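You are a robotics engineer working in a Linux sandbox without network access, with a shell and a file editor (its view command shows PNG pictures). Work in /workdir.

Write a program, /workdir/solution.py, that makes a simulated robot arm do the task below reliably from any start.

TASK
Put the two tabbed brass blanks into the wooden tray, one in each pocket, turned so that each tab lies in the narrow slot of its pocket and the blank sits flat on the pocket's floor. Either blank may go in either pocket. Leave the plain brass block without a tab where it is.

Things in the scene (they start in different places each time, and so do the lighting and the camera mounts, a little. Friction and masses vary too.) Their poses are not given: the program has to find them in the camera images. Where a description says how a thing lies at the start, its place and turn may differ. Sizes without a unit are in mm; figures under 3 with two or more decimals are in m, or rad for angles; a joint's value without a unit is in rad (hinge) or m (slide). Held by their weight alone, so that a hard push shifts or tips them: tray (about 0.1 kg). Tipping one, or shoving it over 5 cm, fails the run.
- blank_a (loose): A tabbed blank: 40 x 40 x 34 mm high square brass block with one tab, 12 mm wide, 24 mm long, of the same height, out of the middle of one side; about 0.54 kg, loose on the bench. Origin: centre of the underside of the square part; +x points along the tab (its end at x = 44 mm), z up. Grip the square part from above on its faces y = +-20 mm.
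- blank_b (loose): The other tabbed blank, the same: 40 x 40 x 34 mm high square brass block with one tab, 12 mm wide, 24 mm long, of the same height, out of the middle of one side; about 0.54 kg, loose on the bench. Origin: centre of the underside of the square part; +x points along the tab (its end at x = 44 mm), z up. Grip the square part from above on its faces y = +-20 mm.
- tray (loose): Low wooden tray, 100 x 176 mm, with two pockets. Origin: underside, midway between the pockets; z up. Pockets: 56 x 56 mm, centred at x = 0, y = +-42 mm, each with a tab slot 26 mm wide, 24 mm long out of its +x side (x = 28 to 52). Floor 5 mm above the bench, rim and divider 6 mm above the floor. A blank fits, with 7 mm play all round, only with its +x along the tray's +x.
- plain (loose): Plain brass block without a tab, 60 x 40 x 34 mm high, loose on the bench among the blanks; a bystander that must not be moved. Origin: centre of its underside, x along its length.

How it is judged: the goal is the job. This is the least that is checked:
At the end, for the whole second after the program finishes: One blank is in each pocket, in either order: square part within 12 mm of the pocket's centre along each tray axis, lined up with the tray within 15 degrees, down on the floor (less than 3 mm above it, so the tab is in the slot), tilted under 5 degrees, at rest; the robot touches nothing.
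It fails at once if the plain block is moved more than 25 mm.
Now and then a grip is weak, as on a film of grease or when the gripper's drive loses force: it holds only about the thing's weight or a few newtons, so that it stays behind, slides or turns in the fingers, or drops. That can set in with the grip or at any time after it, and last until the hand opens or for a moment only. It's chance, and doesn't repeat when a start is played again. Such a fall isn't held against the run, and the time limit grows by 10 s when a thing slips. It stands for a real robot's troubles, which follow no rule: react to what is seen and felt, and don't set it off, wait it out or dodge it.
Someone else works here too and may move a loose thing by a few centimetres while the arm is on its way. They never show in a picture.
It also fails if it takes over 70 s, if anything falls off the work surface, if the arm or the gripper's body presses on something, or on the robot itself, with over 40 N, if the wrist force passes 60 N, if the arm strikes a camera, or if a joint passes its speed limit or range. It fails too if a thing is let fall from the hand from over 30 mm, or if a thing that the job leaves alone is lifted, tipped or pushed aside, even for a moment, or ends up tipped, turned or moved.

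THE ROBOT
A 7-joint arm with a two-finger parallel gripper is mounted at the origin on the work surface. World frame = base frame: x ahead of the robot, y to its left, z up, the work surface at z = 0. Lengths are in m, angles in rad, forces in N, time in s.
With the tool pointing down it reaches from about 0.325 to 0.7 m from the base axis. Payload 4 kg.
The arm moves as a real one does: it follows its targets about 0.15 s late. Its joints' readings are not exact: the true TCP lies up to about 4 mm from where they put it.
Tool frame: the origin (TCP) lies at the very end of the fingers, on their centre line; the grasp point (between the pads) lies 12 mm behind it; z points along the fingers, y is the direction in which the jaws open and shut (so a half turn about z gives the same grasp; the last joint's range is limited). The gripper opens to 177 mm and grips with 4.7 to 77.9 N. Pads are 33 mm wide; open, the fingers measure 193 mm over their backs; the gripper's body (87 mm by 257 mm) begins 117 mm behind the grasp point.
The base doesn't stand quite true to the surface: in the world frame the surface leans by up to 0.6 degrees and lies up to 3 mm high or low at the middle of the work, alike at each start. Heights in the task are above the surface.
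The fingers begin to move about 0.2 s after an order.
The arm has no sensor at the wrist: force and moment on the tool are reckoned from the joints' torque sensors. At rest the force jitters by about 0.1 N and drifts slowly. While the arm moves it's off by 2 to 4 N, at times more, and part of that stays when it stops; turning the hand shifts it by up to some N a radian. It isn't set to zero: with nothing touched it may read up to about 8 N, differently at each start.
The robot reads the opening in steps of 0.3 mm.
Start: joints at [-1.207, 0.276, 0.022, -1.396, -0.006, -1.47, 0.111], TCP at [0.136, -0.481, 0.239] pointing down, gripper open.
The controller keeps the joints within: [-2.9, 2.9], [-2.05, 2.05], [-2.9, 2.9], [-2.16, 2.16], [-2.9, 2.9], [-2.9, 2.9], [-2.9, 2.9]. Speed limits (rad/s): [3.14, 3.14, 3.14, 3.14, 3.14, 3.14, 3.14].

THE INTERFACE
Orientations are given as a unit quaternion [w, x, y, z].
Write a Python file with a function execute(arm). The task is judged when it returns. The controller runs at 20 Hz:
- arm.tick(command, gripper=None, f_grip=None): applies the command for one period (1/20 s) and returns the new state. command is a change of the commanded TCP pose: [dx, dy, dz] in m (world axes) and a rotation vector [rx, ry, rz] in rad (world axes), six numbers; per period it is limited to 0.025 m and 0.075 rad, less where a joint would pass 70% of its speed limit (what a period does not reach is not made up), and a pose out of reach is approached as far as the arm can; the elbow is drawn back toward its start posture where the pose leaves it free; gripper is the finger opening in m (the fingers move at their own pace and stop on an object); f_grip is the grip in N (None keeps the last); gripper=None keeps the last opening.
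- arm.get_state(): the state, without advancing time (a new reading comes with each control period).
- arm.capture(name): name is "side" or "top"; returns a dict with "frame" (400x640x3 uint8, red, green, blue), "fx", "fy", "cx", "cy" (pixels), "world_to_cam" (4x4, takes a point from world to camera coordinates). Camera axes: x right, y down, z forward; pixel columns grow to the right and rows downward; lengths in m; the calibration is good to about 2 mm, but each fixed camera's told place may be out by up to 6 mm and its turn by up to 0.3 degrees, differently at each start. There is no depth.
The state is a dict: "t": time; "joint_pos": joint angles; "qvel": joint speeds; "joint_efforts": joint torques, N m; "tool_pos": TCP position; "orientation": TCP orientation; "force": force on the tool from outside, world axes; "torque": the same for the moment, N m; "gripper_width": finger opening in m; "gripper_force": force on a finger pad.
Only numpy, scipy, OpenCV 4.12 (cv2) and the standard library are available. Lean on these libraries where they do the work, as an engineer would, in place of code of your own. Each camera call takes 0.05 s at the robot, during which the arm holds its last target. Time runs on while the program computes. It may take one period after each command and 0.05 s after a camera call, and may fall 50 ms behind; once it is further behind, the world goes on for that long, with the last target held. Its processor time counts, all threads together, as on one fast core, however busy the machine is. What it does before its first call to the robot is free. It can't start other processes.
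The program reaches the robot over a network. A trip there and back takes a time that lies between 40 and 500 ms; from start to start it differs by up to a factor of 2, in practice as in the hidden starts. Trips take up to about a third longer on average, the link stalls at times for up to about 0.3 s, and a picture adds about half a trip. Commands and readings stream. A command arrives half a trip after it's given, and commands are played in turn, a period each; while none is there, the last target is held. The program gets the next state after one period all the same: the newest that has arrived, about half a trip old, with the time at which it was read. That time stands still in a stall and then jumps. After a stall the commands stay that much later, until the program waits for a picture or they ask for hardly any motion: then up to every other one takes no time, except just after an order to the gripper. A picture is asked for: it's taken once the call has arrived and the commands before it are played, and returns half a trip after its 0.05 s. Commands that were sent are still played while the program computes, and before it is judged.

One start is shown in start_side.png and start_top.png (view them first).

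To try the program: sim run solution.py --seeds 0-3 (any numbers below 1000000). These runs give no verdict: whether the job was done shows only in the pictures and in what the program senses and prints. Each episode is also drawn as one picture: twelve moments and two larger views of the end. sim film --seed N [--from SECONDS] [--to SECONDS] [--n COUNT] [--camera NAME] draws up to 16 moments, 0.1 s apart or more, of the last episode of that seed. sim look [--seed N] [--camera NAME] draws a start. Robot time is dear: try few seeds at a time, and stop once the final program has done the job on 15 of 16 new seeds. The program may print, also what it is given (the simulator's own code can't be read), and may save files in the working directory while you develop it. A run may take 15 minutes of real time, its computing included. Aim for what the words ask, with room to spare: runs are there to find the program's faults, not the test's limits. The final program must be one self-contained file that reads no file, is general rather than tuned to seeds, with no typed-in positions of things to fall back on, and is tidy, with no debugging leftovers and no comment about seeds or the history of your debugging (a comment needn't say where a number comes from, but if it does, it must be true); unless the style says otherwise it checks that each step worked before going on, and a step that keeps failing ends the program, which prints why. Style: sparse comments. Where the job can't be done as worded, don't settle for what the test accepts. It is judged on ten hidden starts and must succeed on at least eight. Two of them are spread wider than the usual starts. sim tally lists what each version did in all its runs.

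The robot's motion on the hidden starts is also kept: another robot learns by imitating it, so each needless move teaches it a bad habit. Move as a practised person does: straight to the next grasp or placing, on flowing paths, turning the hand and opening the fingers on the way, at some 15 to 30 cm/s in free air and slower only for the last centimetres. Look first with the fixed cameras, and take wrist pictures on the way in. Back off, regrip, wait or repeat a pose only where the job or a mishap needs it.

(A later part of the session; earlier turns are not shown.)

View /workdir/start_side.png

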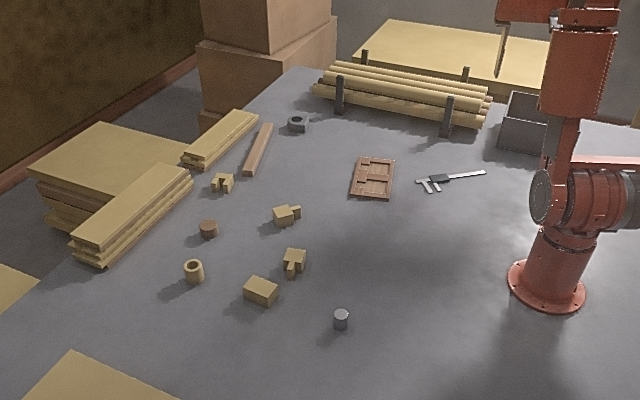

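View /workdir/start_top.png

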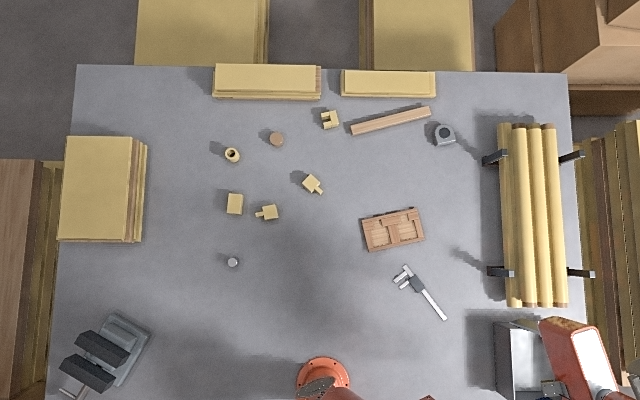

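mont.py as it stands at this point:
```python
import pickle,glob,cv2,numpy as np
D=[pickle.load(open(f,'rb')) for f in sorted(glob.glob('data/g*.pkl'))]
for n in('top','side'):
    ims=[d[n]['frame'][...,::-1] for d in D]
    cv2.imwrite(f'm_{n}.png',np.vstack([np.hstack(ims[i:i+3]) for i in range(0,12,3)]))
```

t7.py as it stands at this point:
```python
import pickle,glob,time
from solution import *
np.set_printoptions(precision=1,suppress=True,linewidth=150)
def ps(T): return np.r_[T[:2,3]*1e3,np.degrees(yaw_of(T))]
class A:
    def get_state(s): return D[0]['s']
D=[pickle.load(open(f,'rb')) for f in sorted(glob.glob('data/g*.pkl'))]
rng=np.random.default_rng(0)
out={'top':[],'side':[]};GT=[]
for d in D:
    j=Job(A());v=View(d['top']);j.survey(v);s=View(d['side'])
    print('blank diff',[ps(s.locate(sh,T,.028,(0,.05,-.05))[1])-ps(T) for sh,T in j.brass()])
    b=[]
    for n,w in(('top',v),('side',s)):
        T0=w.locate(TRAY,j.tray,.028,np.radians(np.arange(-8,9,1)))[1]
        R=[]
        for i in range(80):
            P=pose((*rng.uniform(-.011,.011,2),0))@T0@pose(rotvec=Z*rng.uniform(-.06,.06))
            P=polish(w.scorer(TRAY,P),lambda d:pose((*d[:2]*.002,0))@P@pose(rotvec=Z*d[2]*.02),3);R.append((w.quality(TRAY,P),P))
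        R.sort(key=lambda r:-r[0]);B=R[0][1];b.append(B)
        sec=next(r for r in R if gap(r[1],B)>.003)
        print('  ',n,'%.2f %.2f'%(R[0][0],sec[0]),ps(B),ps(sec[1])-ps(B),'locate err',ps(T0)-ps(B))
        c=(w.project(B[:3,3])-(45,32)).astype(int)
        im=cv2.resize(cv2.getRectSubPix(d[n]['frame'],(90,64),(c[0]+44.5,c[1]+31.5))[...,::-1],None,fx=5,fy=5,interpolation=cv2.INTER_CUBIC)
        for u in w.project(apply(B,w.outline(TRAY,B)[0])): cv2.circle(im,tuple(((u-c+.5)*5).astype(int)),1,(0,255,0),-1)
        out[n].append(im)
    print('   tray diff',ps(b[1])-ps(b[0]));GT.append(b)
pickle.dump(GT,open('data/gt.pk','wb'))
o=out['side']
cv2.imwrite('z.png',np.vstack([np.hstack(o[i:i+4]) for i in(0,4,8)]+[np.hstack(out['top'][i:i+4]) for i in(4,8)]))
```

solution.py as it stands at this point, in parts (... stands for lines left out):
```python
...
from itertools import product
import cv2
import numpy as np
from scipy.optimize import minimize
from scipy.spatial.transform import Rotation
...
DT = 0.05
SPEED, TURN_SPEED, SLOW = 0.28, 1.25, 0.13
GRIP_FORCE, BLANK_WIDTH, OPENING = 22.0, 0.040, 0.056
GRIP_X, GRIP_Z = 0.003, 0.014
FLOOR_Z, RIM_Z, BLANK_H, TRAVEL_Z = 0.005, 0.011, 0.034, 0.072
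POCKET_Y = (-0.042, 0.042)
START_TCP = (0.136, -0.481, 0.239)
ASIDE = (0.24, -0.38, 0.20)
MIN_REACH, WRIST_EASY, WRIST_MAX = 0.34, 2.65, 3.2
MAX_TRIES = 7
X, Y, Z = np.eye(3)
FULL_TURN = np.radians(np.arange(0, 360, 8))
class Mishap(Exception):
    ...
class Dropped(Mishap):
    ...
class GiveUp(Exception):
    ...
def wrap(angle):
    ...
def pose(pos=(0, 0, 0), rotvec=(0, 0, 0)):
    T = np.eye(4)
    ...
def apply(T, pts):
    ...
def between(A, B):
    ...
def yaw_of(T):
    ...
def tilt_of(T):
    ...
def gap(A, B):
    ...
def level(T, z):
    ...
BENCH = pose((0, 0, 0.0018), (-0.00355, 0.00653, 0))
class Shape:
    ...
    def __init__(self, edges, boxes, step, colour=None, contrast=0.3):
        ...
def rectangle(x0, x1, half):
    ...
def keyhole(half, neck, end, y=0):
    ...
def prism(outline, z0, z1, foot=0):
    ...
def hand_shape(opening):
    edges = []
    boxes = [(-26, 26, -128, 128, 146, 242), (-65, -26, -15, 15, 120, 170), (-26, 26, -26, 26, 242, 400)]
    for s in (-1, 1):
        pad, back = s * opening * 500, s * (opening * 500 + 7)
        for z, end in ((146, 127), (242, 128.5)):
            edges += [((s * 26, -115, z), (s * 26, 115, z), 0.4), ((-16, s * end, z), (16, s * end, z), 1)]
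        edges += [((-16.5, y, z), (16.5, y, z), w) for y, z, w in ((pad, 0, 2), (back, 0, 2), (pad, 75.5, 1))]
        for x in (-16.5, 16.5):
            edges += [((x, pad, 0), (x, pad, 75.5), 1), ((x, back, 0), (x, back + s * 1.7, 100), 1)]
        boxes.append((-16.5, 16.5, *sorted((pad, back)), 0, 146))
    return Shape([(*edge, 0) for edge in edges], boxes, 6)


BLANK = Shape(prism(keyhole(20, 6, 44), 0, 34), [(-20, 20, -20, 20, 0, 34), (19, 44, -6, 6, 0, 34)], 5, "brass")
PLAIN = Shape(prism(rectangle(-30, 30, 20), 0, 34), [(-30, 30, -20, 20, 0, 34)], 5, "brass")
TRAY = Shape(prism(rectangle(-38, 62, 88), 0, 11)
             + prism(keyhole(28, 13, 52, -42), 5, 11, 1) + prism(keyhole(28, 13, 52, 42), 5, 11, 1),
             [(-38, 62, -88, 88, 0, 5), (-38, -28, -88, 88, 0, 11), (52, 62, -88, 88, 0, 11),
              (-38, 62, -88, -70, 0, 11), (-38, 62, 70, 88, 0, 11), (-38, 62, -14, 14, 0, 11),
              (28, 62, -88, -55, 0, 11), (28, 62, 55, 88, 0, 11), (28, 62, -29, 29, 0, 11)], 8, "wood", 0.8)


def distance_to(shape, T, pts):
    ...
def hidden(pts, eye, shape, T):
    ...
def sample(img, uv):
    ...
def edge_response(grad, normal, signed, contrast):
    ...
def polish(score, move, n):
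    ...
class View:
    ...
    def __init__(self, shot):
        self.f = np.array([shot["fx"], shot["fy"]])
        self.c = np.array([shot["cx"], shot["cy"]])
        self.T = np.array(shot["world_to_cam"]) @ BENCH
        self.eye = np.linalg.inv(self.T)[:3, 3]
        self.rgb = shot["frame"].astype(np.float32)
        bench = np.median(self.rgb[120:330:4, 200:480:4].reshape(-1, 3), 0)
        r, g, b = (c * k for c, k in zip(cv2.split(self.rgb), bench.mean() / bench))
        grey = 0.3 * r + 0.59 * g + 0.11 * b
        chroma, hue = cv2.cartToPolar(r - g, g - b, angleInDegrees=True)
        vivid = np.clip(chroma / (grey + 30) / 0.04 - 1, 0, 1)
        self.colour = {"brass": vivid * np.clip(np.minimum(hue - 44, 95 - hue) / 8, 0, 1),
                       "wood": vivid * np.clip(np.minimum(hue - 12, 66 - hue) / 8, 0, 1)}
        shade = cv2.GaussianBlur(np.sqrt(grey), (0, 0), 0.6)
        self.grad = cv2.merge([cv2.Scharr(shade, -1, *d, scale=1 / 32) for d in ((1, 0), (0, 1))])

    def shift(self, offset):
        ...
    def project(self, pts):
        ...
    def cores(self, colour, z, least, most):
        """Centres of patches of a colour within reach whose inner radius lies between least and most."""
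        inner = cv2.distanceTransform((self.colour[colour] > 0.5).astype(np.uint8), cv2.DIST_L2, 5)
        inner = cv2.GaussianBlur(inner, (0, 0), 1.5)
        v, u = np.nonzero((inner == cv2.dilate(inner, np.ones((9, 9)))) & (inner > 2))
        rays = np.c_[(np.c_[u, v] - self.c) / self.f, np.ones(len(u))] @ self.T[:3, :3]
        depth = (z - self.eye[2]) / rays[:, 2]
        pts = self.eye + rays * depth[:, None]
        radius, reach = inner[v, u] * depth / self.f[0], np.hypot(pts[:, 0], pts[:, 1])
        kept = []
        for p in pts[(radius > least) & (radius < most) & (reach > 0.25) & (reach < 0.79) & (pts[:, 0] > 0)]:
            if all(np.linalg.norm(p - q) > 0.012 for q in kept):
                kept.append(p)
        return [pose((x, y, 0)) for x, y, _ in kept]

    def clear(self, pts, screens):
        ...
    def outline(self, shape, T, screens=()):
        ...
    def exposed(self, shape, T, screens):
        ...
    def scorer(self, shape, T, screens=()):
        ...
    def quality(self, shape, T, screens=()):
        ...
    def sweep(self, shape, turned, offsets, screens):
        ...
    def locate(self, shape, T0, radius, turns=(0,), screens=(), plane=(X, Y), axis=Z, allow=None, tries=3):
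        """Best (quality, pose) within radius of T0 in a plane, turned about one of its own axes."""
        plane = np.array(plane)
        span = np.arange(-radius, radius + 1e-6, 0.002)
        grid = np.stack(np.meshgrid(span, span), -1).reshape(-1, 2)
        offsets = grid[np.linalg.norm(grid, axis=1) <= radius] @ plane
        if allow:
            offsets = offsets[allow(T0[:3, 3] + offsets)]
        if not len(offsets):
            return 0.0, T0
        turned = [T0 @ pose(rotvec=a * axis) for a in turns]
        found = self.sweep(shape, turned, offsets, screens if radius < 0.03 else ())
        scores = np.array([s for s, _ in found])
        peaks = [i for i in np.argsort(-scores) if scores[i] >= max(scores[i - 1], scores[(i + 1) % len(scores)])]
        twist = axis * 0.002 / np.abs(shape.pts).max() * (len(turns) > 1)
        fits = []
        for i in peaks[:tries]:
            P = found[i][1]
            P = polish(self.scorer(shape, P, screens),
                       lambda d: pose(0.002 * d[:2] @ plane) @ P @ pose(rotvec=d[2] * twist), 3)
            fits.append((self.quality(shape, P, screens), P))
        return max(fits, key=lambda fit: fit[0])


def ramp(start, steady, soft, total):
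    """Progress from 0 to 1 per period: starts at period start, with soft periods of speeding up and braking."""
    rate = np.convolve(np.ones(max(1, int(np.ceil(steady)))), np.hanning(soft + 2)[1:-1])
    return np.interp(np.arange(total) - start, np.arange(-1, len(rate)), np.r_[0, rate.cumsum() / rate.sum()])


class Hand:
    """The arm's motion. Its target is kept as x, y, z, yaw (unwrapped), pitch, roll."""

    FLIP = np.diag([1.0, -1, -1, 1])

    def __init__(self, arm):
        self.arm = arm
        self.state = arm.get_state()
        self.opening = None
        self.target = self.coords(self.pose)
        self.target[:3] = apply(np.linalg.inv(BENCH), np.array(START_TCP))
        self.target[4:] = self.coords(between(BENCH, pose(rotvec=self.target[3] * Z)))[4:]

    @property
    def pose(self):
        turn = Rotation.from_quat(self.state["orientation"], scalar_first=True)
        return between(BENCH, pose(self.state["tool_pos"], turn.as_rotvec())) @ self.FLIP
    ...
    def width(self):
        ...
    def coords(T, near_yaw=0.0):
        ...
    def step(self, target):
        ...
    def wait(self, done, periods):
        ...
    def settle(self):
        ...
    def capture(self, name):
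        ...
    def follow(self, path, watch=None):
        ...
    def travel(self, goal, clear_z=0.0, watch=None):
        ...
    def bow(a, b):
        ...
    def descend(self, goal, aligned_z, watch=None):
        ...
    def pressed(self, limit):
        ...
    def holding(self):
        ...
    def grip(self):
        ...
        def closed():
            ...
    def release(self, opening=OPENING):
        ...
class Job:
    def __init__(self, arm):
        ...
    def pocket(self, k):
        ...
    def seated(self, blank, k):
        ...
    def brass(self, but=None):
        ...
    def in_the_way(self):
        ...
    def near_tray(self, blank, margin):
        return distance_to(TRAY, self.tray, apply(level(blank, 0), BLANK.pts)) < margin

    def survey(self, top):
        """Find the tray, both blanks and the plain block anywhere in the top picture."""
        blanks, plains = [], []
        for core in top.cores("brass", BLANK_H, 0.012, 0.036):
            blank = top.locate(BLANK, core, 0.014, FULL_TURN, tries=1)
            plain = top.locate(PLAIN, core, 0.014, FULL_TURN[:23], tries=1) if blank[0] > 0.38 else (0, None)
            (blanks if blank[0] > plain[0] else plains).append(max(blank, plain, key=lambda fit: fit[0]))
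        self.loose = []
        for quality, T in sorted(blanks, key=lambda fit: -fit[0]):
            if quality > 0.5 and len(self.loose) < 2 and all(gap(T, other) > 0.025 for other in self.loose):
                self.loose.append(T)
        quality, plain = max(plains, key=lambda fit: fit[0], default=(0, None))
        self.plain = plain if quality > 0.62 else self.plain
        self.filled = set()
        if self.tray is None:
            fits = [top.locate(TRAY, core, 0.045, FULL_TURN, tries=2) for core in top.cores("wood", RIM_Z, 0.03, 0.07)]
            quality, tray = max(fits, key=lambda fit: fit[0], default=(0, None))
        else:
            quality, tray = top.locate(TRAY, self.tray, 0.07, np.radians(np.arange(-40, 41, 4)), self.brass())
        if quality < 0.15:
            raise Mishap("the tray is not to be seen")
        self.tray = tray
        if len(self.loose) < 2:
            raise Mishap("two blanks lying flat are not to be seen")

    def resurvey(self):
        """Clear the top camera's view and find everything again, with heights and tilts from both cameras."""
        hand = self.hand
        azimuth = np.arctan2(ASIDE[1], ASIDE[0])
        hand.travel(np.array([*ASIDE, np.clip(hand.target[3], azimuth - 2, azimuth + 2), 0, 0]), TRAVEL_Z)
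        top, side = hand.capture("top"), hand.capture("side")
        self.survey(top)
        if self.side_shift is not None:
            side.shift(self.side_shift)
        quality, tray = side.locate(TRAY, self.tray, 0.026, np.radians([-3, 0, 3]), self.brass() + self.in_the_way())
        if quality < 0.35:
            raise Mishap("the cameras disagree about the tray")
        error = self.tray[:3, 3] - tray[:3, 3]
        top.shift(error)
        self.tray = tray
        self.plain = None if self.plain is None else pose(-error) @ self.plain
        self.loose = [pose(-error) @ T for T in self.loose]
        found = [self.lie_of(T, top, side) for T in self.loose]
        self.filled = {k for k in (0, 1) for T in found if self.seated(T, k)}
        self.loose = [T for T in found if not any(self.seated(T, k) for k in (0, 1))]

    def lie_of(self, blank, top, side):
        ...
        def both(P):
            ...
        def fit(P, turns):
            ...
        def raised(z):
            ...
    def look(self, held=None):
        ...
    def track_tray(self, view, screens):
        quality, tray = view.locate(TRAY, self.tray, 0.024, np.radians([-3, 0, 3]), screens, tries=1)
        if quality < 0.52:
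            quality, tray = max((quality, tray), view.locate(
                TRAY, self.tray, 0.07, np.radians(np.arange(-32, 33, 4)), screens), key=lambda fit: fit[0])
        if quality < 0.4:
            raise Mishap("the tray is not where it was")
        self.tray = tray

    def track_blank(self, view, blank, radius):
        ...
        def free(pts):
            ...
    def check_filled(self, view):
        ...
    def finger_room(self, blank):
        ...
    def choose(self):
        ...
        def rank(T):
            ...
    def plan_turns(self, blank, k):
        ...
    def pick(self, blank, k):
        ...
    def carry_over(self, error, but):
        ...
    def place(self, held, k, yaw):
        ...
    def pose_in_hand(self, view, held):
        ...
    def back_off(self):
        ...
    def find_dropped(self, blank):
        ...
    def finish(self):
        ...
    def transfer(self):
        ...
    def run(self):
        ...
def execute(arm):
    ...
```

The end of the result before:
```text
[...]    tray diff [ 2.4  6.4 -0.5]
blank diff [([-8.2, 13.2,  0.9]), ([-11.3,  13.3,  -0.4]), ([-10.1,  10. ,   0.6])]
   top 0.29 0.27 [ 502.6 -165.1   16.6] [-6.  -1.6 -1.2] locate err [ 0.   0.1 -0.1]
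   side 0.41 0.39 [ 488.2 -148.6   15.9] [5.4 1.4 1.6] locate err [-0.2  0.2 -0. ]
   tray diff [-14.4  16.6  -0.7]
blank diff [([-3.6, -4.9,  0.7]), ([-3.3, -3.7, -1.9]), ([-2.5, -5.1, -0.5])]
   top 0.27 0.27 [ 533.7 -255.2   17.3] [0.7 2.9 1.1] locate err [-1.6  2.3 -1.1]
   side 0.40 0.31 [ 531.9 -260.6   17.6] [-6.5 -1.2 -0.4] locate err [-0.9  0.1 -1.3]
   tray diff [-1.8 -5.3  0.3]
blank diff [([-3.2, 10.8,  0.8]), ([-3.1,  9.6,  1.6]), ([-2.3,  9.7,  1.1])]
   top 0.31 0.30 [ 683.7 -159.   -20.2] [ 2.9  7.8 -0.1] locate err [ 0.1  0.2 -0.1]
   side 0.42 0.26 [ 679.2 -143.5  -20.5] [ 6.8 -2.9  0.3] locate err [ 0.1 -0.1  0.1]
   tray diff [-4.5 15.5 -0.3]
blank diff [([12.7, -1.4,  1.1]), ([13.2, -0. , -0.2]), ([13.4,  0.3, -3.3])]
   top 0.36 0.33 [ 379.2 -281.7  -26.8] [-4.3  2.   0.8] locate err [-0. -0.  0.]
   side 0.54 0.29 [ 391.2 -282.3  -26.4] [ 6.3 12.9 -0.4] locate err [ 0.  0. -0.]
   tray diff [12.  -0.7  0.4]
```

```bash
cd /workdir; python3 - <<'E'
s=open('solution.py').read()
def rep(a,b):
    global s
    assert s.count(a)==1,a
    s=s.replace(a,b)
rep('''8, "wood", 0.8)
''','''8, "wood", 0.8)
TRAY_BORDER = Shape([(*edge[:2], 1, 0) for edge in prism(rectangle(-38, 62, 88), 0, 11)[::2]], TRAY.boxes * 1e3, 8)
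''')
rep('''        self.rgb = shot["frame"].astype(np.float32)
        bench = np.median(self.rgb[''','''        rgb = shot["frame"].astype(np.float32)
        bench = np.median(rgb[''')
rep('cv2.split(self.rgb)','cv2.split(rgb)')
rep('chroma, hue = cv2','self.chroma, hue = cv2');rep('clip(chroma /','clip(self.chroma /')
rep('''        return max(fits, key=lambda fit: fit[0])


def ramp''','''        return max(fits, key=lambda fit: fit[0])

    def locate_tray(self, T0, radius, turn, screens=()):
        """As locate, with the colour at the tray's border to choose between its close-set edges."""
        if turn > 6:
            T0 = self.locate(TRAY, T0, radius, np.radians(np.arange(-turn, turn + 1, 4)), screens)[1]
            radius = 0.014
        T0 = self.locate(TRAY, T0, radius, np.radians(np.arange(-4, 5, 2)), screens, tries=1)[1]
        inward = 0.004 * np.cross(Z, TRAY_BORDER.dirs)
        inner, outer = TRAY_BORDER.pts + inward, TRAY_BORDER.pts - inward
        seen = self.clear(apply(T0, inner), screens) & self.clear(apply(T0, outer), screens)
        if seen.sum() < 12:
            return 0.0, T0
        pairs = np.vstack([inner[seen], outer[seen]])
        edges = self.scorer(TRAY, T0, screens)

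        def score(P):
            inside, outside = sample(self.chroma, self.project(apply(P, pairs))).reshape(2, -1).mean(1)
            return edges(P) + 0.5 * (inside - outside) / (inside + outside + 2)
        fits = [polish(score, lambda d: T0 @ pose(hop + np.r_[0.002 * d[:2], 0], 0.02 * d[2] * Z), 3)
                for hop in (0 * X, 0.005 * X, -0.005 * X)]
        tray = max(fits, key=score)
        return score(tray), tray


def ramp''')
open('solution.py','w').write(s)
E
cat > t8.py <<'E'
import pickle,glob,time
from solution import *
np.set_printoptions(precision=1,suppress=True,linewidth=150)
def ps(T): return np.r_[T[:2,3]*1e3,np.degrees(yaw_of(T))]
D=[pickle.load(open(f,'rb')) for f in sorted(glob.glob('data/g*.pkl'))]
GT=pickle.load(open('data/gt.pk','rb'));rng=np.random.default_rng(0)
for d,g in zip(D,GT):
  o=[];m=[]
  for n,B in zip(('top','side'),g):
    v=View(d[n]);t=time.time()
    R=[v.locate_tray(pose((*rng.uniform(-.03,.03,2),0))@B@pose(rotvec=Z*rng.uniform(-.3,.3)),.06,28) for _ in range(6)];t=(time.time()-t)/6
    E=np.array([ps(r[1])-ps(B) for r in R]);m.append(E.mean(0)+ps(B))
    o+=[n,'%.2f'%R[0][0],E.mean(0),E.std(0),'%.2f'%t]
  print(*o,'diff',m[1]-m[0])
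E
OMP_NUM_THREADS=1 python3 t8.py
```

```text
top 0.57 [-0.1 -0.  -0.1] [0.  0.1 0. ] 0.18 side 0.68 [0.1 0.2 0.1] [0.  0.1 0. ] 0.11 diff [ 1.8 -7.1 -1.1]
top 0.59 [ 0.3  1.6 -0.2] [0.1 0.1 0.1] 0.13 side 0.74 [-0.1 -0.4  0.3] [0.  0.1 0.1] 0.11 diff [-9.9 10.9  0.3]
top 0.56 [0.2 0.6 0.4] [0.3 0.1 0.1] 0.17 side 0.65 [-0.7  0.2 -0.8] [0.  0.2 0. ] 0.12 diff [ 1.7 -2.7 -1.3]
top 0.60 [-0.3  0.2  0.4] [0. 0. 0.] 0.17 side 0.65 [0.1 0.2 0. ] [0.1 0.1 0. ] 0.18 diff [0.6 9.6 0.6]
top 0.56 [-0.2  0.7 -0.1] [0.  0.  0.1] 0.19 side 0.64 [ 0.   0.1 -0.1] [0.  0.  0.1] 0.18 diff [ 2.3 10.1  0.6]
top 0.48 [-4.1  0.3  0.4] [0.1 0.3 0.1] 0.19 side 0.60 [-0.1  0.1 -0.3] [0.  0.1 0.1] 0.17 diff [3.4 2.1 0. ]
top 0.56 [-0.3  0.4  0. ] [0.  0.1 0.1] 0.18 side 0.69 [-0.2 -0.   0.2] [0.  0.1 0. ] 0.18 diff [ 0.4  3.7 -0.7]
top 0.58 [-0.3  0.4 -0. ] [0. 0. 0.] 0.17 side 0.68 [-0.  -0.  -0.1] [0.  0.1 0. ] 0.10 diff [ 2.7  5.9 -0.6]
top 0.51 [-5.9 -1.4 -1.2] [0.  0.1 0.1] 0.11 side 0.64 [0.1 0.3 0.1] [0.  0.1 0.1] 0.10 diff [-8.5 18.3  0.6]
top 0.51 [-0.8  2.3 -0.9] [0.1 0.1 0.1] 0.15 side 0.58 [ 0.3  0.  -0.3] [0.1 0.2 0.1] 0.14 diff [-0.8 -7.6  0.9]
top 0.50 [ 0.2  1.7 -0.1] [0.9 2.5 0.1] 0.15 side 0.56 [-0.   0.1  0.1] [0.1 0.1 0.1] 0.11 diff [-4.7 13.9 -0.2]
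top 0.60 [-0.1  0.2  0.1] [0.1 0.1 0. ] 0.12 side 0.68 [-0.1  0.6 -0.5] [0.1 0.1 0. ] 0.10 diff [12.  -0.2 -0.2]
```

```bash
cd /workdir; python3 - <<'E'
s=open('solution.py').read()
def rep(a,b):
    global s
    assert s.count(a)==1,a
    s=s.replace(a,b)
a=s.index('        if self.tray is None:\n');b=s.index('            raise Mishap("the tray is not to')
s=s[:a]+'''        if self.tray is None:
            fits = [top.locate_tray(top.locate(TRAY, core, 0.045, np.radians(np.arange(0, 360, 5)), tries=2)[1], 0.012, 0)
                    for core in top.cores("wood", RIM_Z, 0.04, 0.07)]
            quality, tray = max(fits, key=lambda fit: fit[0], default=(0, None))
        else:
            quality, tray = top.locate_tray(self.tray, 0.07, 40, self.brass())
        if quality < 0.35:
'''+s[b:]
rep('side.locate(TRAY, self.tray, 0.026, np.radians([-3, 0, 3]), self.brass() + self.in_the_way())','side.locate_tray(self.tray, 0.026, 0, self.brass() + self.in_the_way())')
a=s.index('        quality, tray = view.locate(TRAY, self.tray, 0.024');b=s.index('        if quality < 0.4:\n            raise Mishap("the tray is not where')
s=s[:a]+'''        quality, tray = view.locate_tray(self.tray, 0.02, 0, screens)
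        if quality < 0.55:
            quality, tray = max((quality, tray), view.locate_tray(self.tray, 0.07, 32, screens), key=lambda fit: fit[0])
'''+s[b:]
open('solution.py','w').write(s)
E
cat > hooks.py <<'E'

import pickle, time, traceback
np.set_printoptions(precision=1, suppress=True, linewidth=170)
def ps(T): return np.r_[T[:3,3]*1e3, np.degrees(Rotation.from_matrix(T[:3,:3]).as_euler('ZYX'))]
LOG=dict(ticks=[],shots=[],fits=[]); NOW=[0]
class Spy:
    def __init__(s,a): s.a=a
    def get_state(s): r=s.a.get_state(); NOW[0]=r['t']; return r
    def tick(s,c,g=None,f=None):
        r=s.a.tick(c,g,f); NOW[0]=r['t']; LOG['ticks'].append((np.array(c),g,r)); return r
    def capture(s,n):
        r=s.a.capture(n); LOG['shots'].append((n,r,s.a.get_state())); return r
def spy(cls,name,show):
    f=getattr(cls,name)
    def g(self,*a,**k):
        t=time.process_time(); r=f(self,*a,**k); m=show(self,a,r)
        if m is not None: print('%5.1f %s [%.0fms]'%(NOW[0],name,1e3*(time.process_time()-t)),m)
        return r
    setattr(cls,name,g)
def sl(self,a,r):
    nm={id(BLANK):'blank',id(TRAY):'tray',id(PLAIN):'plain'}.get(id(a[0]),'hand')
    if self.eye[2]>1 or nm=='tray': return None
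    LOG['fits'].append((len(LOG['shots'])-1,self.project(apply(r[1],self.outline(a[0],r[1])[0]))))
    return '%s q=%.2f d=%s'%(nm,r[0],ps(between(a[1],r[1])) if nm!='hand' else (r[1]-a[1])[:3,3]*1e3)
def st(self,a,r):
    LOG['fits'].append((len(LOG['shots'])-1,self.project(apply(r[1],self.outline(TRAY,r[1])[0]))))
    return 'q=%.2f d=%s'%(r[0],ps(between(a[0],r[1]))[[0,1,3]])
spy(View,'locate',sl); spy(View,'locate_tray',st)
spy(Job,'survey',lambda s,a,r:[ps(T)[[0,1,3]] for T in s.loose+[s.tray]])
spy(Job,'lie_of',lambda s,a,r:ps(between(s.tray,r)))
spy(Job,'look',lambda s,a,r:'lag %s'%((s.hand.coords(s.hand.pose,s.hand.target[3])-s.hand.target)[:4]*1e3))
spy(Hand,'grip',lambda s,a,r:'w=%.1f f=%.1f err %s'%(s.width*1e3,s.state['gripper_force'],(s.coords(s.pose,s.target[3])-s.target)[:4]*1e3))
spy(Hand,'release',lambda s,a,r:'F=%s err %s'%(s.state['force'],(s.coords(s.pose,s.target[3])-s.target)[:4]*1e3))
_ex=execute
def execute(arm):
    try: _ex(Spy(arm))
    except Exception: traceback.print_exc(); print(traceback.format_exc())
    n='r%d'%(time.time_ns()//1000%10**9); print('log',n)
    pickle.dump(LOG,open('/workdir/data/%s.pkl'%n,'wb'))
E
cat > dev.sh <<'E'
cat solution.py hooks.py $2 > dev.py; sim run dev.py --seeds $1 | sed 's/array//g'
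E
sh dev.sh 0,3
```

```text
seed 0: ran (6.11 s, 0.62 s of it while the program computed)
  peaks (forces smoothed over 0.04 s; joint_speed as a share of its limit): {'wrist_N': 1.52, 'joint_speed': 0.28}
  printed:
    Traceback (most recent call last):
      File "/workdir/dev.py", line 827, in execute
        try: _ex(Spy(arm))
             ~~~^^^^^^^^^^
      File "/workdir/dev.py", line 788, in execute
        Job(arm).run()
        ~~~~~~~~~~~~^^
      File "/workdir/dev.py", line 776, in run
        self.transfer()
        ~~~~~~~~~~~~~^^
      File "/workdir/dev.py", line 757, in transfer
        held, yaw = self.pick(blank, k)
                    ~~~~~~~~~^^^^^^^^^^
      File "/workdir/dev.py", line 673, in pick
        expected, blank = blank, self.track_blank(view, blank, 0.06)
                                 ~~~~~~~~~~~~~~~~^^^^^^^^^^^^^^^^^^^
      File "/workdir/dev.py", line 596, in track_blank
        screens = others + self.in_the_way() + [(TRAY, self.tray)] * self.near_tray(blank, 0.01)
                                               ~~~~~~~~~~~~~~~~~~~~^~~~~~~~~~~~~~~~~~~~~~~~~~~~~
    TypeError: can't multiply sequence by non-int of type 'numpy.bool'
      0.1 locate_tray [116ms] q=0.19 d=[ 1.7 -6.7 -1.2]
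      0.1 locate_tray [104ms] q=0.59 d=[-0.6  1.5 -0.2]
      0.1 locate_tray [64ms] q=0.59 d=[-0.5  1.6 -0.4]
      0.1 locate_tray [88ms] q=0.59 d=[-0.5  1.4 -0.3]
      0.1 locate_tray [108ms] q=0.20 d=[ 0.6 -0.4  0.4]
      0.1 locate_tray [68ms] q=0.19 d=[0.5 0.1 0.2]
      0.1 locate_tray [108ms] q=0.18 d=[ 0.2 11.1  0.5]
      0.1 locate_tray [60ms] q=0.21 d=[ 4.5  1.1 -0.2]
      0.1 survey [2762ms] [([ 529.3,  210.7, -118.4]), ([428.3, 198.8, 172.5]), ([ 499.4, -307. ,  -28.1])]
      4.8 locate [24ms] hand q=0.77 d=[-1.2 -1.   0.4]
      4.8 look [67ms] lag [-3.6 -0.5 -0.5 -1.5]
    Traceback (most recent call last):
      File "/workdir/dev.py", line 827, in execute
        try: _ex(Spy(arm))
             ~~~^^^^^^^^^^
      File "/workdir/dev.py", line 788, in execute
        Job(arm).run()
        ~~~~~~~~~~~~^^
      File "/workdir/dev.py", line 776, in run
        self.transfer()
        ~~~~~~~~~~~~~^^
      File "/workdir/dev.py", line 757, in transfer
        held, yaw = self.pick(blank, k)
                    ~~~~~~~~~^^^^^^^^^^
      File "/workdir/dev.py", line 673, in pick
        expected, blank = blank, self.track_blank(view, blank, 0.06)
                                 ~~~~~~~~~~~~~~~~^^^^^^^^^^^^^^^^^^^
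      File "/workdir/dev.py", line 596, in track_blank
        screens = others + self.in_the_way() + [(TRAY, self.tray)] * self.near_tray(blank, 0.01)
                                               ~~~~~~~~~~~~~~~~~~~~^~~~~~~~~~~~~~~~~~~~~~~~~~~~~
    TypeError: can't multiply sequence by non-int of type 'numpy.bool'
    
    log r771513474
seed 3: ran (5.14 s, 0.28 s of it while the program computed)
  peaks (forces smoothed over 0.04 s; joint_speed as a share of its limit): {'wrist_N': 1.87, 'joint_speed': 0.18}; upsets: ['blank_a was moved 25 mm at 2.8 s']
  printed:
    Traceback (most recent call last):
      File "/workdir/dev.py", line 827, in execute
        try: _ex(Spy(arm))
             ~~~^^^^^^^^^^
      File "/workdir/dev.py", line 788, in execute
        Job(arm).run()
        ~~~~~~~~~~~~^^
      File "/workdir/dev.py", line 776, in run
        self.transfer()
        ~~~~~~~~~~~~~^^
      File "/workdir/dev.py", line 757, in transfer
        held, yaw = self.pick(blank, k)
                    ~~~~~~~~~^^^^^^^^^^
      File "/workdir/dev.py", line 673, in pick
        expected, blank = blank, self.track_blank(view, blank, 0.06)
                                 ~~~~~~~~~~~~~~~~^^^^^^^^^^^^^^^^^^^
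      File "/workdir/dev.py", line 596, in track_blank
        screens = others + self.in_the_way() + [(TRAY, self.tray)] * self.near_tray(blank, 0.01)
                                               ~~~~~~~~~~~~~~~~~~~~^~~~~~~~~~~~~~~~~~~~~~~~~~~~~
    TypeError: can't multiply sequence by non-int of type 'numpy.bool'
      0.1 locate_tray [96ms] q=0.55 d=[0.4 0.3 0.2]
      0.1 survey [1072ms] [([503.3, 169.7, -13.8]), ([ 647.9,   56.4, -178.1]), ([ 407.2, -307.9,    5.6])]
      3.8 locate [36ms] hand q=0.77 d=[-1.3 -5.   5.4]
      3.8 look [89ms] lag [-2.6  2.9  0.   1.9]
    Traceback (most recent call last):
      File "/workdir/dev.py", line 827, in execute
        try: _ex(Spy(arm))
             ~~~^^^^^^^^^^
      File "/workdir/dev.py", line 788, in execute
        Job(arm).run()
        ~~~~~~~~~~~~^^
      File "/workdir/dev.py", line 776, in run
        self.transfer()
        ~~~~~~~~~~~~~^^
      File "/workdir/dev.py", line 757, in transfer
        held, yaw = self.pick(blank, k)
                    ~~~~~~~~~^^^^^^^^^^
      File "/workdir/dev.py", line 673, in pick
        expected, blank = blank, self.track_blank(view, blank, 0.06)
                                 ~~~~~~~~~~~~~~~~^^^^^^^^^^^^^^^^^^^
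      File "/workdir/dev.py", line 596, in track_blank
        screens = others + self.in_the_way() + [(TRAY, self.tray)] * self.near_tray(blank, 0.01)
                                               ~~~~~~~~~~~~~~~~~~~~^~~~~~~~~~~~~~~~~~~~~~~~~~~~~
    TypeError: can't multiply sequence by non-int of type 'numpy.bool'
    
    log r768727153
seed 0 drawn, picture: /workdir/pics/film_18_0.png
seed 3 drawn, picture: /workdir/pics/film_18_3.png
2 run
```

```bash
cd /workdir; sed -i 's/return distance_to(TRAY, self.tray, apply(level(blank, 0), BLANK.pts)) < margin/return bool(distance_to(TRAY, self.tray, apply(level(blank, 0), BLANK.pts)) < margin)/; s/np.linalg.norm(p - q) > 0.012/np.linalg.norm(p - q) > 1.5 * least/' solution.py; sed -i 's/traceback.print_exc(); //' hooks.py; wc -l solution.py; sh dev.sh 0,3
```

```text
791 solution.py
seed 0: ran (29.86 s, 1.11 s of it while the program computed)
  peaks (forces smoothed over 0.04 s; joint_speed as a share of its limit): {'wrist_N': 32.5, 'joint_speed': 0.46}
  printed:
      0.1 locate_tray [96ms] q=0.19 d=[ 1.7 -6.7 -1.2]
      0.1 locate_tray [100ms] q=0.59 d=[-0.6  1.5 -0.2]
      0.1 locate_tray [88ms] q=0.20 d=[ 0.6 -0.4  0.4]
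      0.1 locate_tray [100ms] q=0.18 d=[ 0.2 11.1  0.5]
      0.1 locate_tray [80ms] q=0.21 d=[ 4.5  1.1 -0.2]
      0.1 survey [2104ms] [([ 529.3,  210.7, -118.4]), ([428.3, 198.8, 172.5]), ([ 499.4, -307. ,  -28. ])]
      4.7 locate [24ms] hand q=0.77 d=[-1.1 -1.6  1.2]
      4.7 look [87ms] lag [-3.4 -0.3 -0.5 -0.6]
      4.7 locate [24ms] blank q=0.64 d=[ 8.7 -6.   0.  -0.   0.   0. ]
      4.7 locate [132ms] blank q=0.64 d=[ 8.7 -6.   0.  -0.   0.   0. ]
    Looking again: the fingers met something on the way down.
      5.5 release [2ms] F=[ 3.5 -7.5 -4.3] err [-0.5 -1.3  4.1 -3.7]
      9.0 locate_tray [244ms] q=0.59 d=[-0.  -0.9  0.1]
      9.0 survey [696ms] [([ 529.7,  211.5, -119. ]), ([429.6, 201.1, 172.1]), ([ 499. , -307.8,  -27.9])]
      9.0 locate_tray [96ms] q=0.73 d=[-15.    9.6  -0. ]
      9.0 lie_of [4ms] [-215.5  473.4    0.   -91.2    0.     0. ]
      9.0 lie_of [0ms] [-299.1  417.5    0.  -160.     0.     0. ]
     12.2 locate [28ms] hand q=0.77 d=[-1.  -1.8  1.6]
     12.2 look [68ms] lag [-2.  -0.9  0.1  0.3]
     12.2 locate [24ms] blank q=0.64 d=[-1.8  7.7  0.   0.2  0.   0. ]
     12.2 locate [124ms] blank q=0.64 d=[-1.8  7.7  0.   0.2  0.   0. ]
     13.5 grip [15ms] w=39.8 f=22.0 err [-1.2 -2.5 -1.1 -1.8]
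     17.3 locate [24ms] hand q=0.68 d=[-0.6  2.3 -3. ]
     17.3 look [50ms] lag [0.9 2.8 1.7 1.8]
     17.3 locate [16ms] blank q=0.59 d=[-2.1  0.   0.  -0.   0.   0. ]
     17.3 locate [56ms] blank q=0.60 d=[-2.1  0.   0.6 -0.  -4.4 -0. ]
     17.3 locate_tray [88ms] q=0.72 d=[ 6.1 -8.9 -0.3]
     18.5 release [11ms] F=[-3.4 -0.  -2.8] err [ 0.6  1.7 -0.4  2.2]
     21.5 locate [24ms] hand q=0.76 d=[-0.6 -1.4  1.3]
     21.5 look [44ms] lag [ 1.1  1.9  3.7 10.3]
     21.5 locate_tray [112ms] q=0.71 d=[-6.2  7.7  0.6]
     21.5 locate [64ms] blank q=0.63 d=[-4.5  3.3  0.  -0.3  0.   0. ]
     21.5 locate [32ms] blank q=0.64 d=[ 1.9 -1.3  0.   0.5  0.   0. ]
     21.5 locate [160ms] blank q=0.64 d=[ 1.9 -1.3  0.   0.5  0.   0. ]
     23.0 grip [19ms] w=39.8 f=22.0 err [ 2.1  1.5 -1.   6.8]
     26.0 locate [24ms] hand q=0.73 d=[-3.1  1.1 -3. ]
     26.0 look [67ms] lag [-1.5  0.7  3.3 -6.1]
     26.0 locate [24ms] blank q=0.61 d=[ 7. -0.  0.  0.  0.  0.]
     26.0 locate [36ms] blank q=0.62 d=[ 6.5 -0.  -0.4  0.   0.7  0. ]
     26.0 locate_tray [112ms] q=0.71 d=[ 8.  -6.6  0. ]
     27.2 release [13ms] F=[-4.1  1.2 -3.5] err [-0.3  0.1  2.4 -5.1]
     28.4 locate [24ms] hand q=0.70 d=[-1.3  3.7 -5. ]
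     28.4 look [65ms] lag [-0.6  2.3 -4.4 -1.5]
     28.4 locate_tray [104ms] q=0.66 d=[ 2.2 -5.9 -0.6]
     28.4 locate [44ms] blank q=0.63 d=[-4.3  4.1  0.  -1.1  0.   0. ]
     28.4 locate [40ms] blank q=0.66 d=[-3.4  1.8  0.   1.2  0.   0. ]
    Both blanks sit in their pockets.
    log r863792499
seed 3: ran (16.18 s, 1.59 s of it while the program computed)
  peaks (forces smoothed over 0.04 s; joint_speed as a share of its limit): {'wrist_N': 31.21, 'joint_speed': 0.22}; upsets: ['blank_a was moved 25 mm at 2.9 s']
  printed:
      0.1 locate_tray [83ms] q=0.55 d=[0.4 0.3 0.2]
      0.1 survey [955ms] [([503.3, 169.7, -13.8]), ([ 647.9,   56.4, -178.1]), ([ 407.2, -307.9,    5.6])]
      3.9 locate [24ms] hand q=0.78 d=[-1.4 -5.2  5.6]
      3.9 look [62ms] lag [-2.6  3.1  0.3  2.4]
      3.9 locate [28ms] blank q=0.61 d=[  1.1 -12.7   0.    1.7   0.    0. ]
      3.9 locate [115ms] blank q=0.61 d=[  1.1 -12.7   0.    1.7   0.    0. ]
    Looking again: the fingers met something on the way down.
      4.8 release [0ms] F=[ 0.9 -4.3 -0.4] err [  2.7 -11.9   7.7  -8.5]
      8.4 locate_tray [252ms] q=0.55 d=[ 0.2 -0.3 -0.3]
    Looking again: two blanks lying flat are not to be seen.
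      8.4 release [4ms] F=[-0.3  0.  -0.5] err [-0.5  0.3  0.2  1.5]
      9.6 locate_tray [212ms] q=0.55 d=[ 0.2  0.1 -0.2]
    Looking again: two blanks lying flat are not to be seen.
      9.6 release [0ms] F=[-1.4  0.6 -0.9] err [-0.2 -0.4 -0.4  0.2]
     10.7 locate_tray [204ms] q=0.55 d=[-0.5 -0.1  0. ]
    Looking again: two blanks lying flat are not to be seen.
     10.7 release [0ms] F=[-1.4  0.5 -0.8] err [-0.4 -0.2 -0.5  0.2]
     11.9 locate_tray [200ms] q=0.55 d=[0.3 0.3 0.4]
    Looking again: two blanks lying flat are not to be seen.
     11.9 release [4ms] F=[-1.6  0.4 -1. ] err [-0.3 -0.3 -0.5  0.2]
     13.1 locate_tray [228ms] q=0.55 d=[ 0.1 -0.2 -0.3]
    Looking again: two blanks lying flat are not to be seen.
     13.1 release [0ms] F=[-1.7  0.6 -1. ] err [-0.3 -0.3 -0.5  0.2]
     14.3 locate_tray [248ms] q=0.56 d=[-0.3 -0.3  0.1]
    Looking again: two blanks lying flat are not to be seen.
     14.3 release [0ms] F=[-1.5  0.7 -1. ] err [-0.3 -0.3 -0.5  0.2]
    Stopped: two blanks lying flat are not to be seen.
    log r831831694
seed 0 drawn, picture: /workdir/pics/film_20_0.png
seed 3 drawn, picture: /workdir/pics/film_20_3.png
2 run
```

```bash
cd /workdir; cat > ov.py <<'E'
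import pickle,sys,cv2,numpy as np
out=[]
for n in sys.argv[1:]:
  n,_,sel=n.partition(':')
  L=pickle.load(open(f'data/{n}.pkl','rb'))
  for i,(cam,sh,s) in enumerate(L['shots']):
    if (sel and str(i) not in sel.split(',')) or (not sel and cam!='side'): continue
    F=[u for k,u in L['fits'] if k==i]
    c=(np.mean(F[-1],0) if F else np.array([320,200]))
    c=(c-(60,65)).astype(int)
    im=cv2.resize(cv2.getRectSubPix(sh['frame'],(120,110),(c[0]+59.5,c[1]+54.5))[...,::-1],None,fx=4,fy=4,interpolation=cv2.INTER_CUBIC)
    for j,f in enumerate(F):
        for u in f: cv2.circle(im,tuple(((u-c+.5)*4).astype(int)),1,[(0,255,0),(255,0,0),(0,0,255),(255,255,0),(255,0,255)][j%5],-1)
    cv2.putText(im,'%d t=%.1f'%(i,s['t']),(5,20),0,.6,(255,255,255),2);out.append(im)
while len(out)%4: out.append(out[0]*0)
cv2.imwrite('z.png',np.vstack([np.hstack(out[i:i+4]) for i in range(0,len(out),4)]))
E
cat > tr.py <<'E'
import pickle,sys,numpy as np
np.set_printoptions(precision=1,suppress=True,linewidth=170)
L=pickle.load(open(f'data/{sys.argv[1]}.pkl','rb'));c=np.array([136,-481,239.])
for d,g,s in L['ticks']:
    c+=d[:3]*1e3
    if float(sys.argv[2])<s['t']<float(sys.argv[3]): print('%.2f'%s['t'],c,s['tool_pos']*1e3,s['force'],g,'%.1f %.1f'%(s['gripper_width']*1e3,s['gripper_force']))
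print([(n,round(s['t'],2)) for n,_,s in L['shots']])
E
python3 tr.py r863792499 4.2 6.2; python3 tr.py r831831694 3.4 5.5; python3 ov.py r863792499 r831831694:1
```

View /workdir/z.png

```text
4.24 [422.9 188.   72.9] [409.7 142.4  81.1] [  4.8 -11.9  -3.1] 0.056 56.0 0.0
4.29 [424.2 193.3  71.7] [412.6 152.6  78.8] [  4.6 -10.4  -4.4] 0.056 56.0 0.0
4.33 [425.1 196.8  70.9] [415.  160.9  76.9] [  3.2 -10.   -5.2] 0.056 56.0 0.0
4.39 [425.5 198.6  70.5] [417.8 172.   74.5] [ 4.1 -9.8 -5. ] 0.056 56.0 0.0
4.43 [425.7 199.3  70.3] [419.  179.1  73. ] [ 5.7 -8.3 -4.6] 0.056 56.0 0.0
4.48 [425.7 199.5  70.3] [420.  186.6  71.7] [ 5.5 -8.3 -2.8] 0.056 56.0 0.0
4.76 [425.2 200.   69.8] [424.2 198.   69.8] [ 4.4 -8.  -4.4] 0.056 56.0 0.0
4.81 [423.2 201.7  67.7] [425.1 195.8  69.8] [ 3.4 -7.3 -4. ] 0.056 56.0 0.0
4.86 [420.4 204.3  63.6] [425.5 194.2  69.7] [ 5.7 -9.7 -4.2] 0.056 56.0 0.0
4.91 [418.4 206.   57.8] [424.8 194.8  69.3] [ 4.  -8.7 -4.5] 0.056 56.0 0.0
4.96 [417.8 206.5  51.6] [425.3 197.   68.8] [ 4.3 -9.  -4.7] 0.056 56.0 0.0
5.01 [417.7 206.5  45.3] [425.4 200.4  67.2] [ 4.8 -9.3 -3.4] 0.056 56.0 0.0
5.05 [417.7 206.4  39.1] [424.7 203.4  64.2] [ 7.4 -7.9 -3.3] 0.056 56.0 0.0
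5.11 [417.7 206.4  32.7] [421.5 206.1  58.2] [ 4.9 -8.9 -2.7] 0.056 56.0 0.0
5.15 [417.6 206.4  26.3] [418.9 207.9  53.3] [ 4.1 -8.6 -2.6] 0.056 56.0 0.0
5.21 [417.6 206.4  20.9] [416.3 209.3  46. ] [ 3.5 -9.2 -1.7] 0.056 56.0 0.0
5.26 [417.6 206.4  17.5] [415.9 209.8  39.8] [ 5.1 -9.1 -1.8] 0.056 56.0 0.0
5.31 [417.6 206.3  15.7] [416.  209.3  33.5] [ 6.4 -7.7 -3.8] 0.056 56.0 0.0
5.35 [417.5 206.3  14.3] [416.4 208.   30.1] [-2.  -8.  33.8] 0.056 56.0 26.7
5.41 [417.5 206.3  13.5] [418.9 208.8  25.3] [ 7.4 -9.3  0. ] 0.056 56.0 0.7
5.46 [417.5 206.3  13. ] [417.5 207.7  19.9] [ 3.9 -7.2 -3.8] 0.056 56.0 0.0
5.51 [417.5 206.3  12.9] [417.  205.1  17. ] [ 3.5 -7.5 -4.3] 0.056 56.0 0.0
5.55 [417.5 206.3  13.4] [417.7 204.3  15.3] [ 6.4 -9.2 -3.7] 0.064026 56.0 0.0
5.60 [417.6 206.3  15.6] [417.7 204.7  14. ] [ 5.3 -8.2 -3.4] 0.064026 56.0 0.0
5.65 [417.6 206.4  20.4] [417.4 205.1  13.1] [ 5.2 -8.5 -3.6] 0.064026 56.0 0.0
5.70 [417.6 206.4  27.7] [416.8 205.1  12.6] [ 5.8 -8.9 -4.2] 0.064026 56.0 0.0
5.75 [417.7 206.4  36.8] [415.9 204.8  12.7] [ 6.4 -8.8 -3.9] 0.064026 56.0 0.0
5.81 [417.8 206.5  46.4] [415.  204.7  14.1] [ 5.7 -7.5 -6.7] 0.064026 58.3 0.0
5.86 [417.8 206.5  55.5] [414.9 204.5  18.5] [ 6.3 -7.9 -6.6] 0.064026 61.9 0.0
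5.91 [417.9 206.5  62.8] [415.4 204.8  25.4] [ 5.8 -8.9 -5.7] 0.064026 63.2 0.0
5.95 [417.9 206.5  67.6] [415.9 205.1  32.1] [ 6.4 -9.  -6.3] 0.064026 63.7 0.0
6.01 [417.9 206.5  69.8] [416.4 205.3  42.1] [ 5.8 -7.2 -5.9] 0.064026 64.0 0.0
6.04 [417.9 206.5  70.3] [416.7 205.5  47.6] [ 5.  -7.7 -4.9] 0.064026 64.0 0.0
6.10 [417.9 206.4  70.8] [417.1 205.7  56. ] [ 5.4 -6.4 -5.8] 0.064026 64.0 0.0
6.15 [417.6 205.5  72.9] [417.2 206.   61.3] [ 6.1 -7.2 -5.1] 0.064026 64.0 0.0
[('top', 0.11), ('side', 4.65), ('top', 8.86), ('side', 8.99), ('side', 12.19), ('side', 17.3), ('side', 21.5), ('side', 26.01), ('side', 28.42)]
3.41 [635.4  46.   72.7] [591.8  -1.5  86.4] [-1.8 -1.4 -0.2] 0.056 56.0 0.0
3.47 [640.   50.9  71.2] [602.7   9.8  82.8] [-0.5 -0.3 -0.3] 0.056 56.0 0.0
3.51 [643.   54.1  70.2] [610.4  17.8  80.3] [-0.3 -1.1 -0.4] 0.056 56.0 0.0
3.55 [644.6  55.7  69.6] [617.6  25.4  78. ] [-1.8  0.4  0. ] 0.056 56.0 0.0
3.62 [645.2  56.4  69.4] [627.1  36.8  74.6] [-1.6 -0.3 -1.9] 0.056 56.0 0.0
3.66 [645.4  56.5  69.4] [631.7  43.5  72.8] [-2.1 -1.  -1.5] 0.056 56.0 0.0
3.96 [645.3  57.4  68.9] [644.4  54.7  69.4] [-0.9  3.7 -0.4] 0.056 56.0 0.0
4.01 [644.9  60.5  66.8] [644.3  51.8  69.4] [-0.4  2.5 -0.8] 0.056 56.0 0.0
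4.05 [644.3  65.1  62.6] [644.4  50.1  69.3] [-0.2 -0.7 -0.7] 0.056 56.0 0.0
4.09 [643.8  68.2  56.9] [643.8  50.8  69.2] [-1.8  1.6  0.4] 0.056 56.0 0.0
4.17 [643.7  69.   50.6] [643.2  53.4  68.2] [-1.4 -0.2  0.4] 0.056 56.0 0.0
4.22 [643.7  69.   44.4] [644.5  56.7  66.8] [-0.8 -0.4  1.5] 0.056 56.0 0.0
4.27 [643.6  69.   38.1] [646.1  61.1  63.9] [-0.6  0.1  0.9] 0.056 56.0 0.0
4.32 [643.6  69.   31.7] [646.6  65.3  59.2] [-1.1  0.3  0.6] 0.056 56.0 0.0
4.37 [643.5  68.9  25.3] [645.4  68.7  53.6] [-1.8 -1.2  1.2] 0.056 56.0 0.0
4.40 [643.5  68.9  20. ] [644.5  71.1  49.8] [-2.8 -0.6  1.2] 0.056 56.0 0.0
4.46 [643.5  68.9  16.5] [644.1  73.9  43.4] [-2.7 -0.4  2. ] 0.056 56.0 0.0
4.50 [643.5  68.9  14.7] [644.2  74.6  38.4] [-1.4  0.5  2.2] 0.056 56.0 0.0
4.55 [643.5  68.9  13.4] [643.9  73.3  32.2] [-1.3  0.2  1.3] 0.056 56.0 0.0
4.60 [643.4  68.9  12.2] [644.1  70.2  29.7] [-6.2  1.6 26.4] 0.056 56.0 11.4
4.67 [643.4  68.9  11.7] [644.8  63.3  27.8] [-7.  -4.2 27.8] 0.056 56.0 13.3
4.70 [643.4  68.9  11.5] [646.   59.1  25.4] [-3.1 -2.2 14.8] 0.056 56.0 5.8
4.75 [643.4  68.9  11.4] [646.2  57.1  19.1] [ 0.9 -4.3 -0.4] 0.056 56.0 1.3
4.81 [643.4  68.9  12. ] [643.8  62.2  14.3] [-1.1  1.8  0.2] 0.064026 56.0 0.0
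4.86 [643.5  68.9  14.2] [642.6  65.   12.3] [-1.1  0.9  1. ] 0.064026 56.0 0.0
4.91 [643.5  68.9  19. ] [642.4  67.   11.4] [-1.1 -0.3  1.9] 0.064026 56.0 0.5
4.95 [643.5  69.   26.4] [642.4  68.   11.2] [-1.4 -0.9  2.1] 0.064026 56.0 0.8
5.00 [643.6  69.   35.6] [642.1  68.3  10.9] [-1.4 -0.9  0.3] 0.064026 56.0 0.6
5.06 [643.7  69.   45.2] [642.1  68.3  10.9] [-1.1 -0.1 -0.9] 0.064026 56.0 0.1
5.12 [643.7  69.1  54.4] [641.3  67.9  12.6] [-0.5  0.5 -2.1] 0.064026 59.9 0.0
5.15 [643.8  69.1  61.8] [640.7  67.5  15.1] [-1.1  0.7 -3.8] 0.064026 61.9 0.0
5.21 [643.8  69.1  66.6] [640.7  67.1  23.1] [-1.5  1.2 -3.7] 0.064026 63.5 0.0
5.27 [643.8  69.1  68.8] [641.6  67.6  33.5] [-1.4  1.7 -3. ] 0.064026 63.7 0.0
5.31 [643.8  69.1  69.4] [642.3  68.1  41. ] [-0.2  1.1 -1. ] 0.064026 64.0 0.0
5.37 [643.7  69.   69.8] [643.1  68.7  50.5] [-0.6  0.1 -0.9] 0.064026 64.0 0.0
5.42 [643.1  68.3  71.9] [643.4  69.3  57. ] [-0.3 -0.8 -1.1] 0.064026 64.0 0.0
5.44 [641.5  66.5  76.5] [643.4  69.6  59.6] [ 0.3 -0.1 -0.7] 0.064026 64.0 0.0
[('top', 0.13), ('side', 3.85), ('top', 8.19), ('side', 8.38), ('top', 9.38), ('side', 9.55), ('top', 10.53), ('side', 10.69), ('top', 11.73), ('side', 11.9), ('top', 12.88), ('side', 13.07), ('top', 14.09), ('side', 14.26)]
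```

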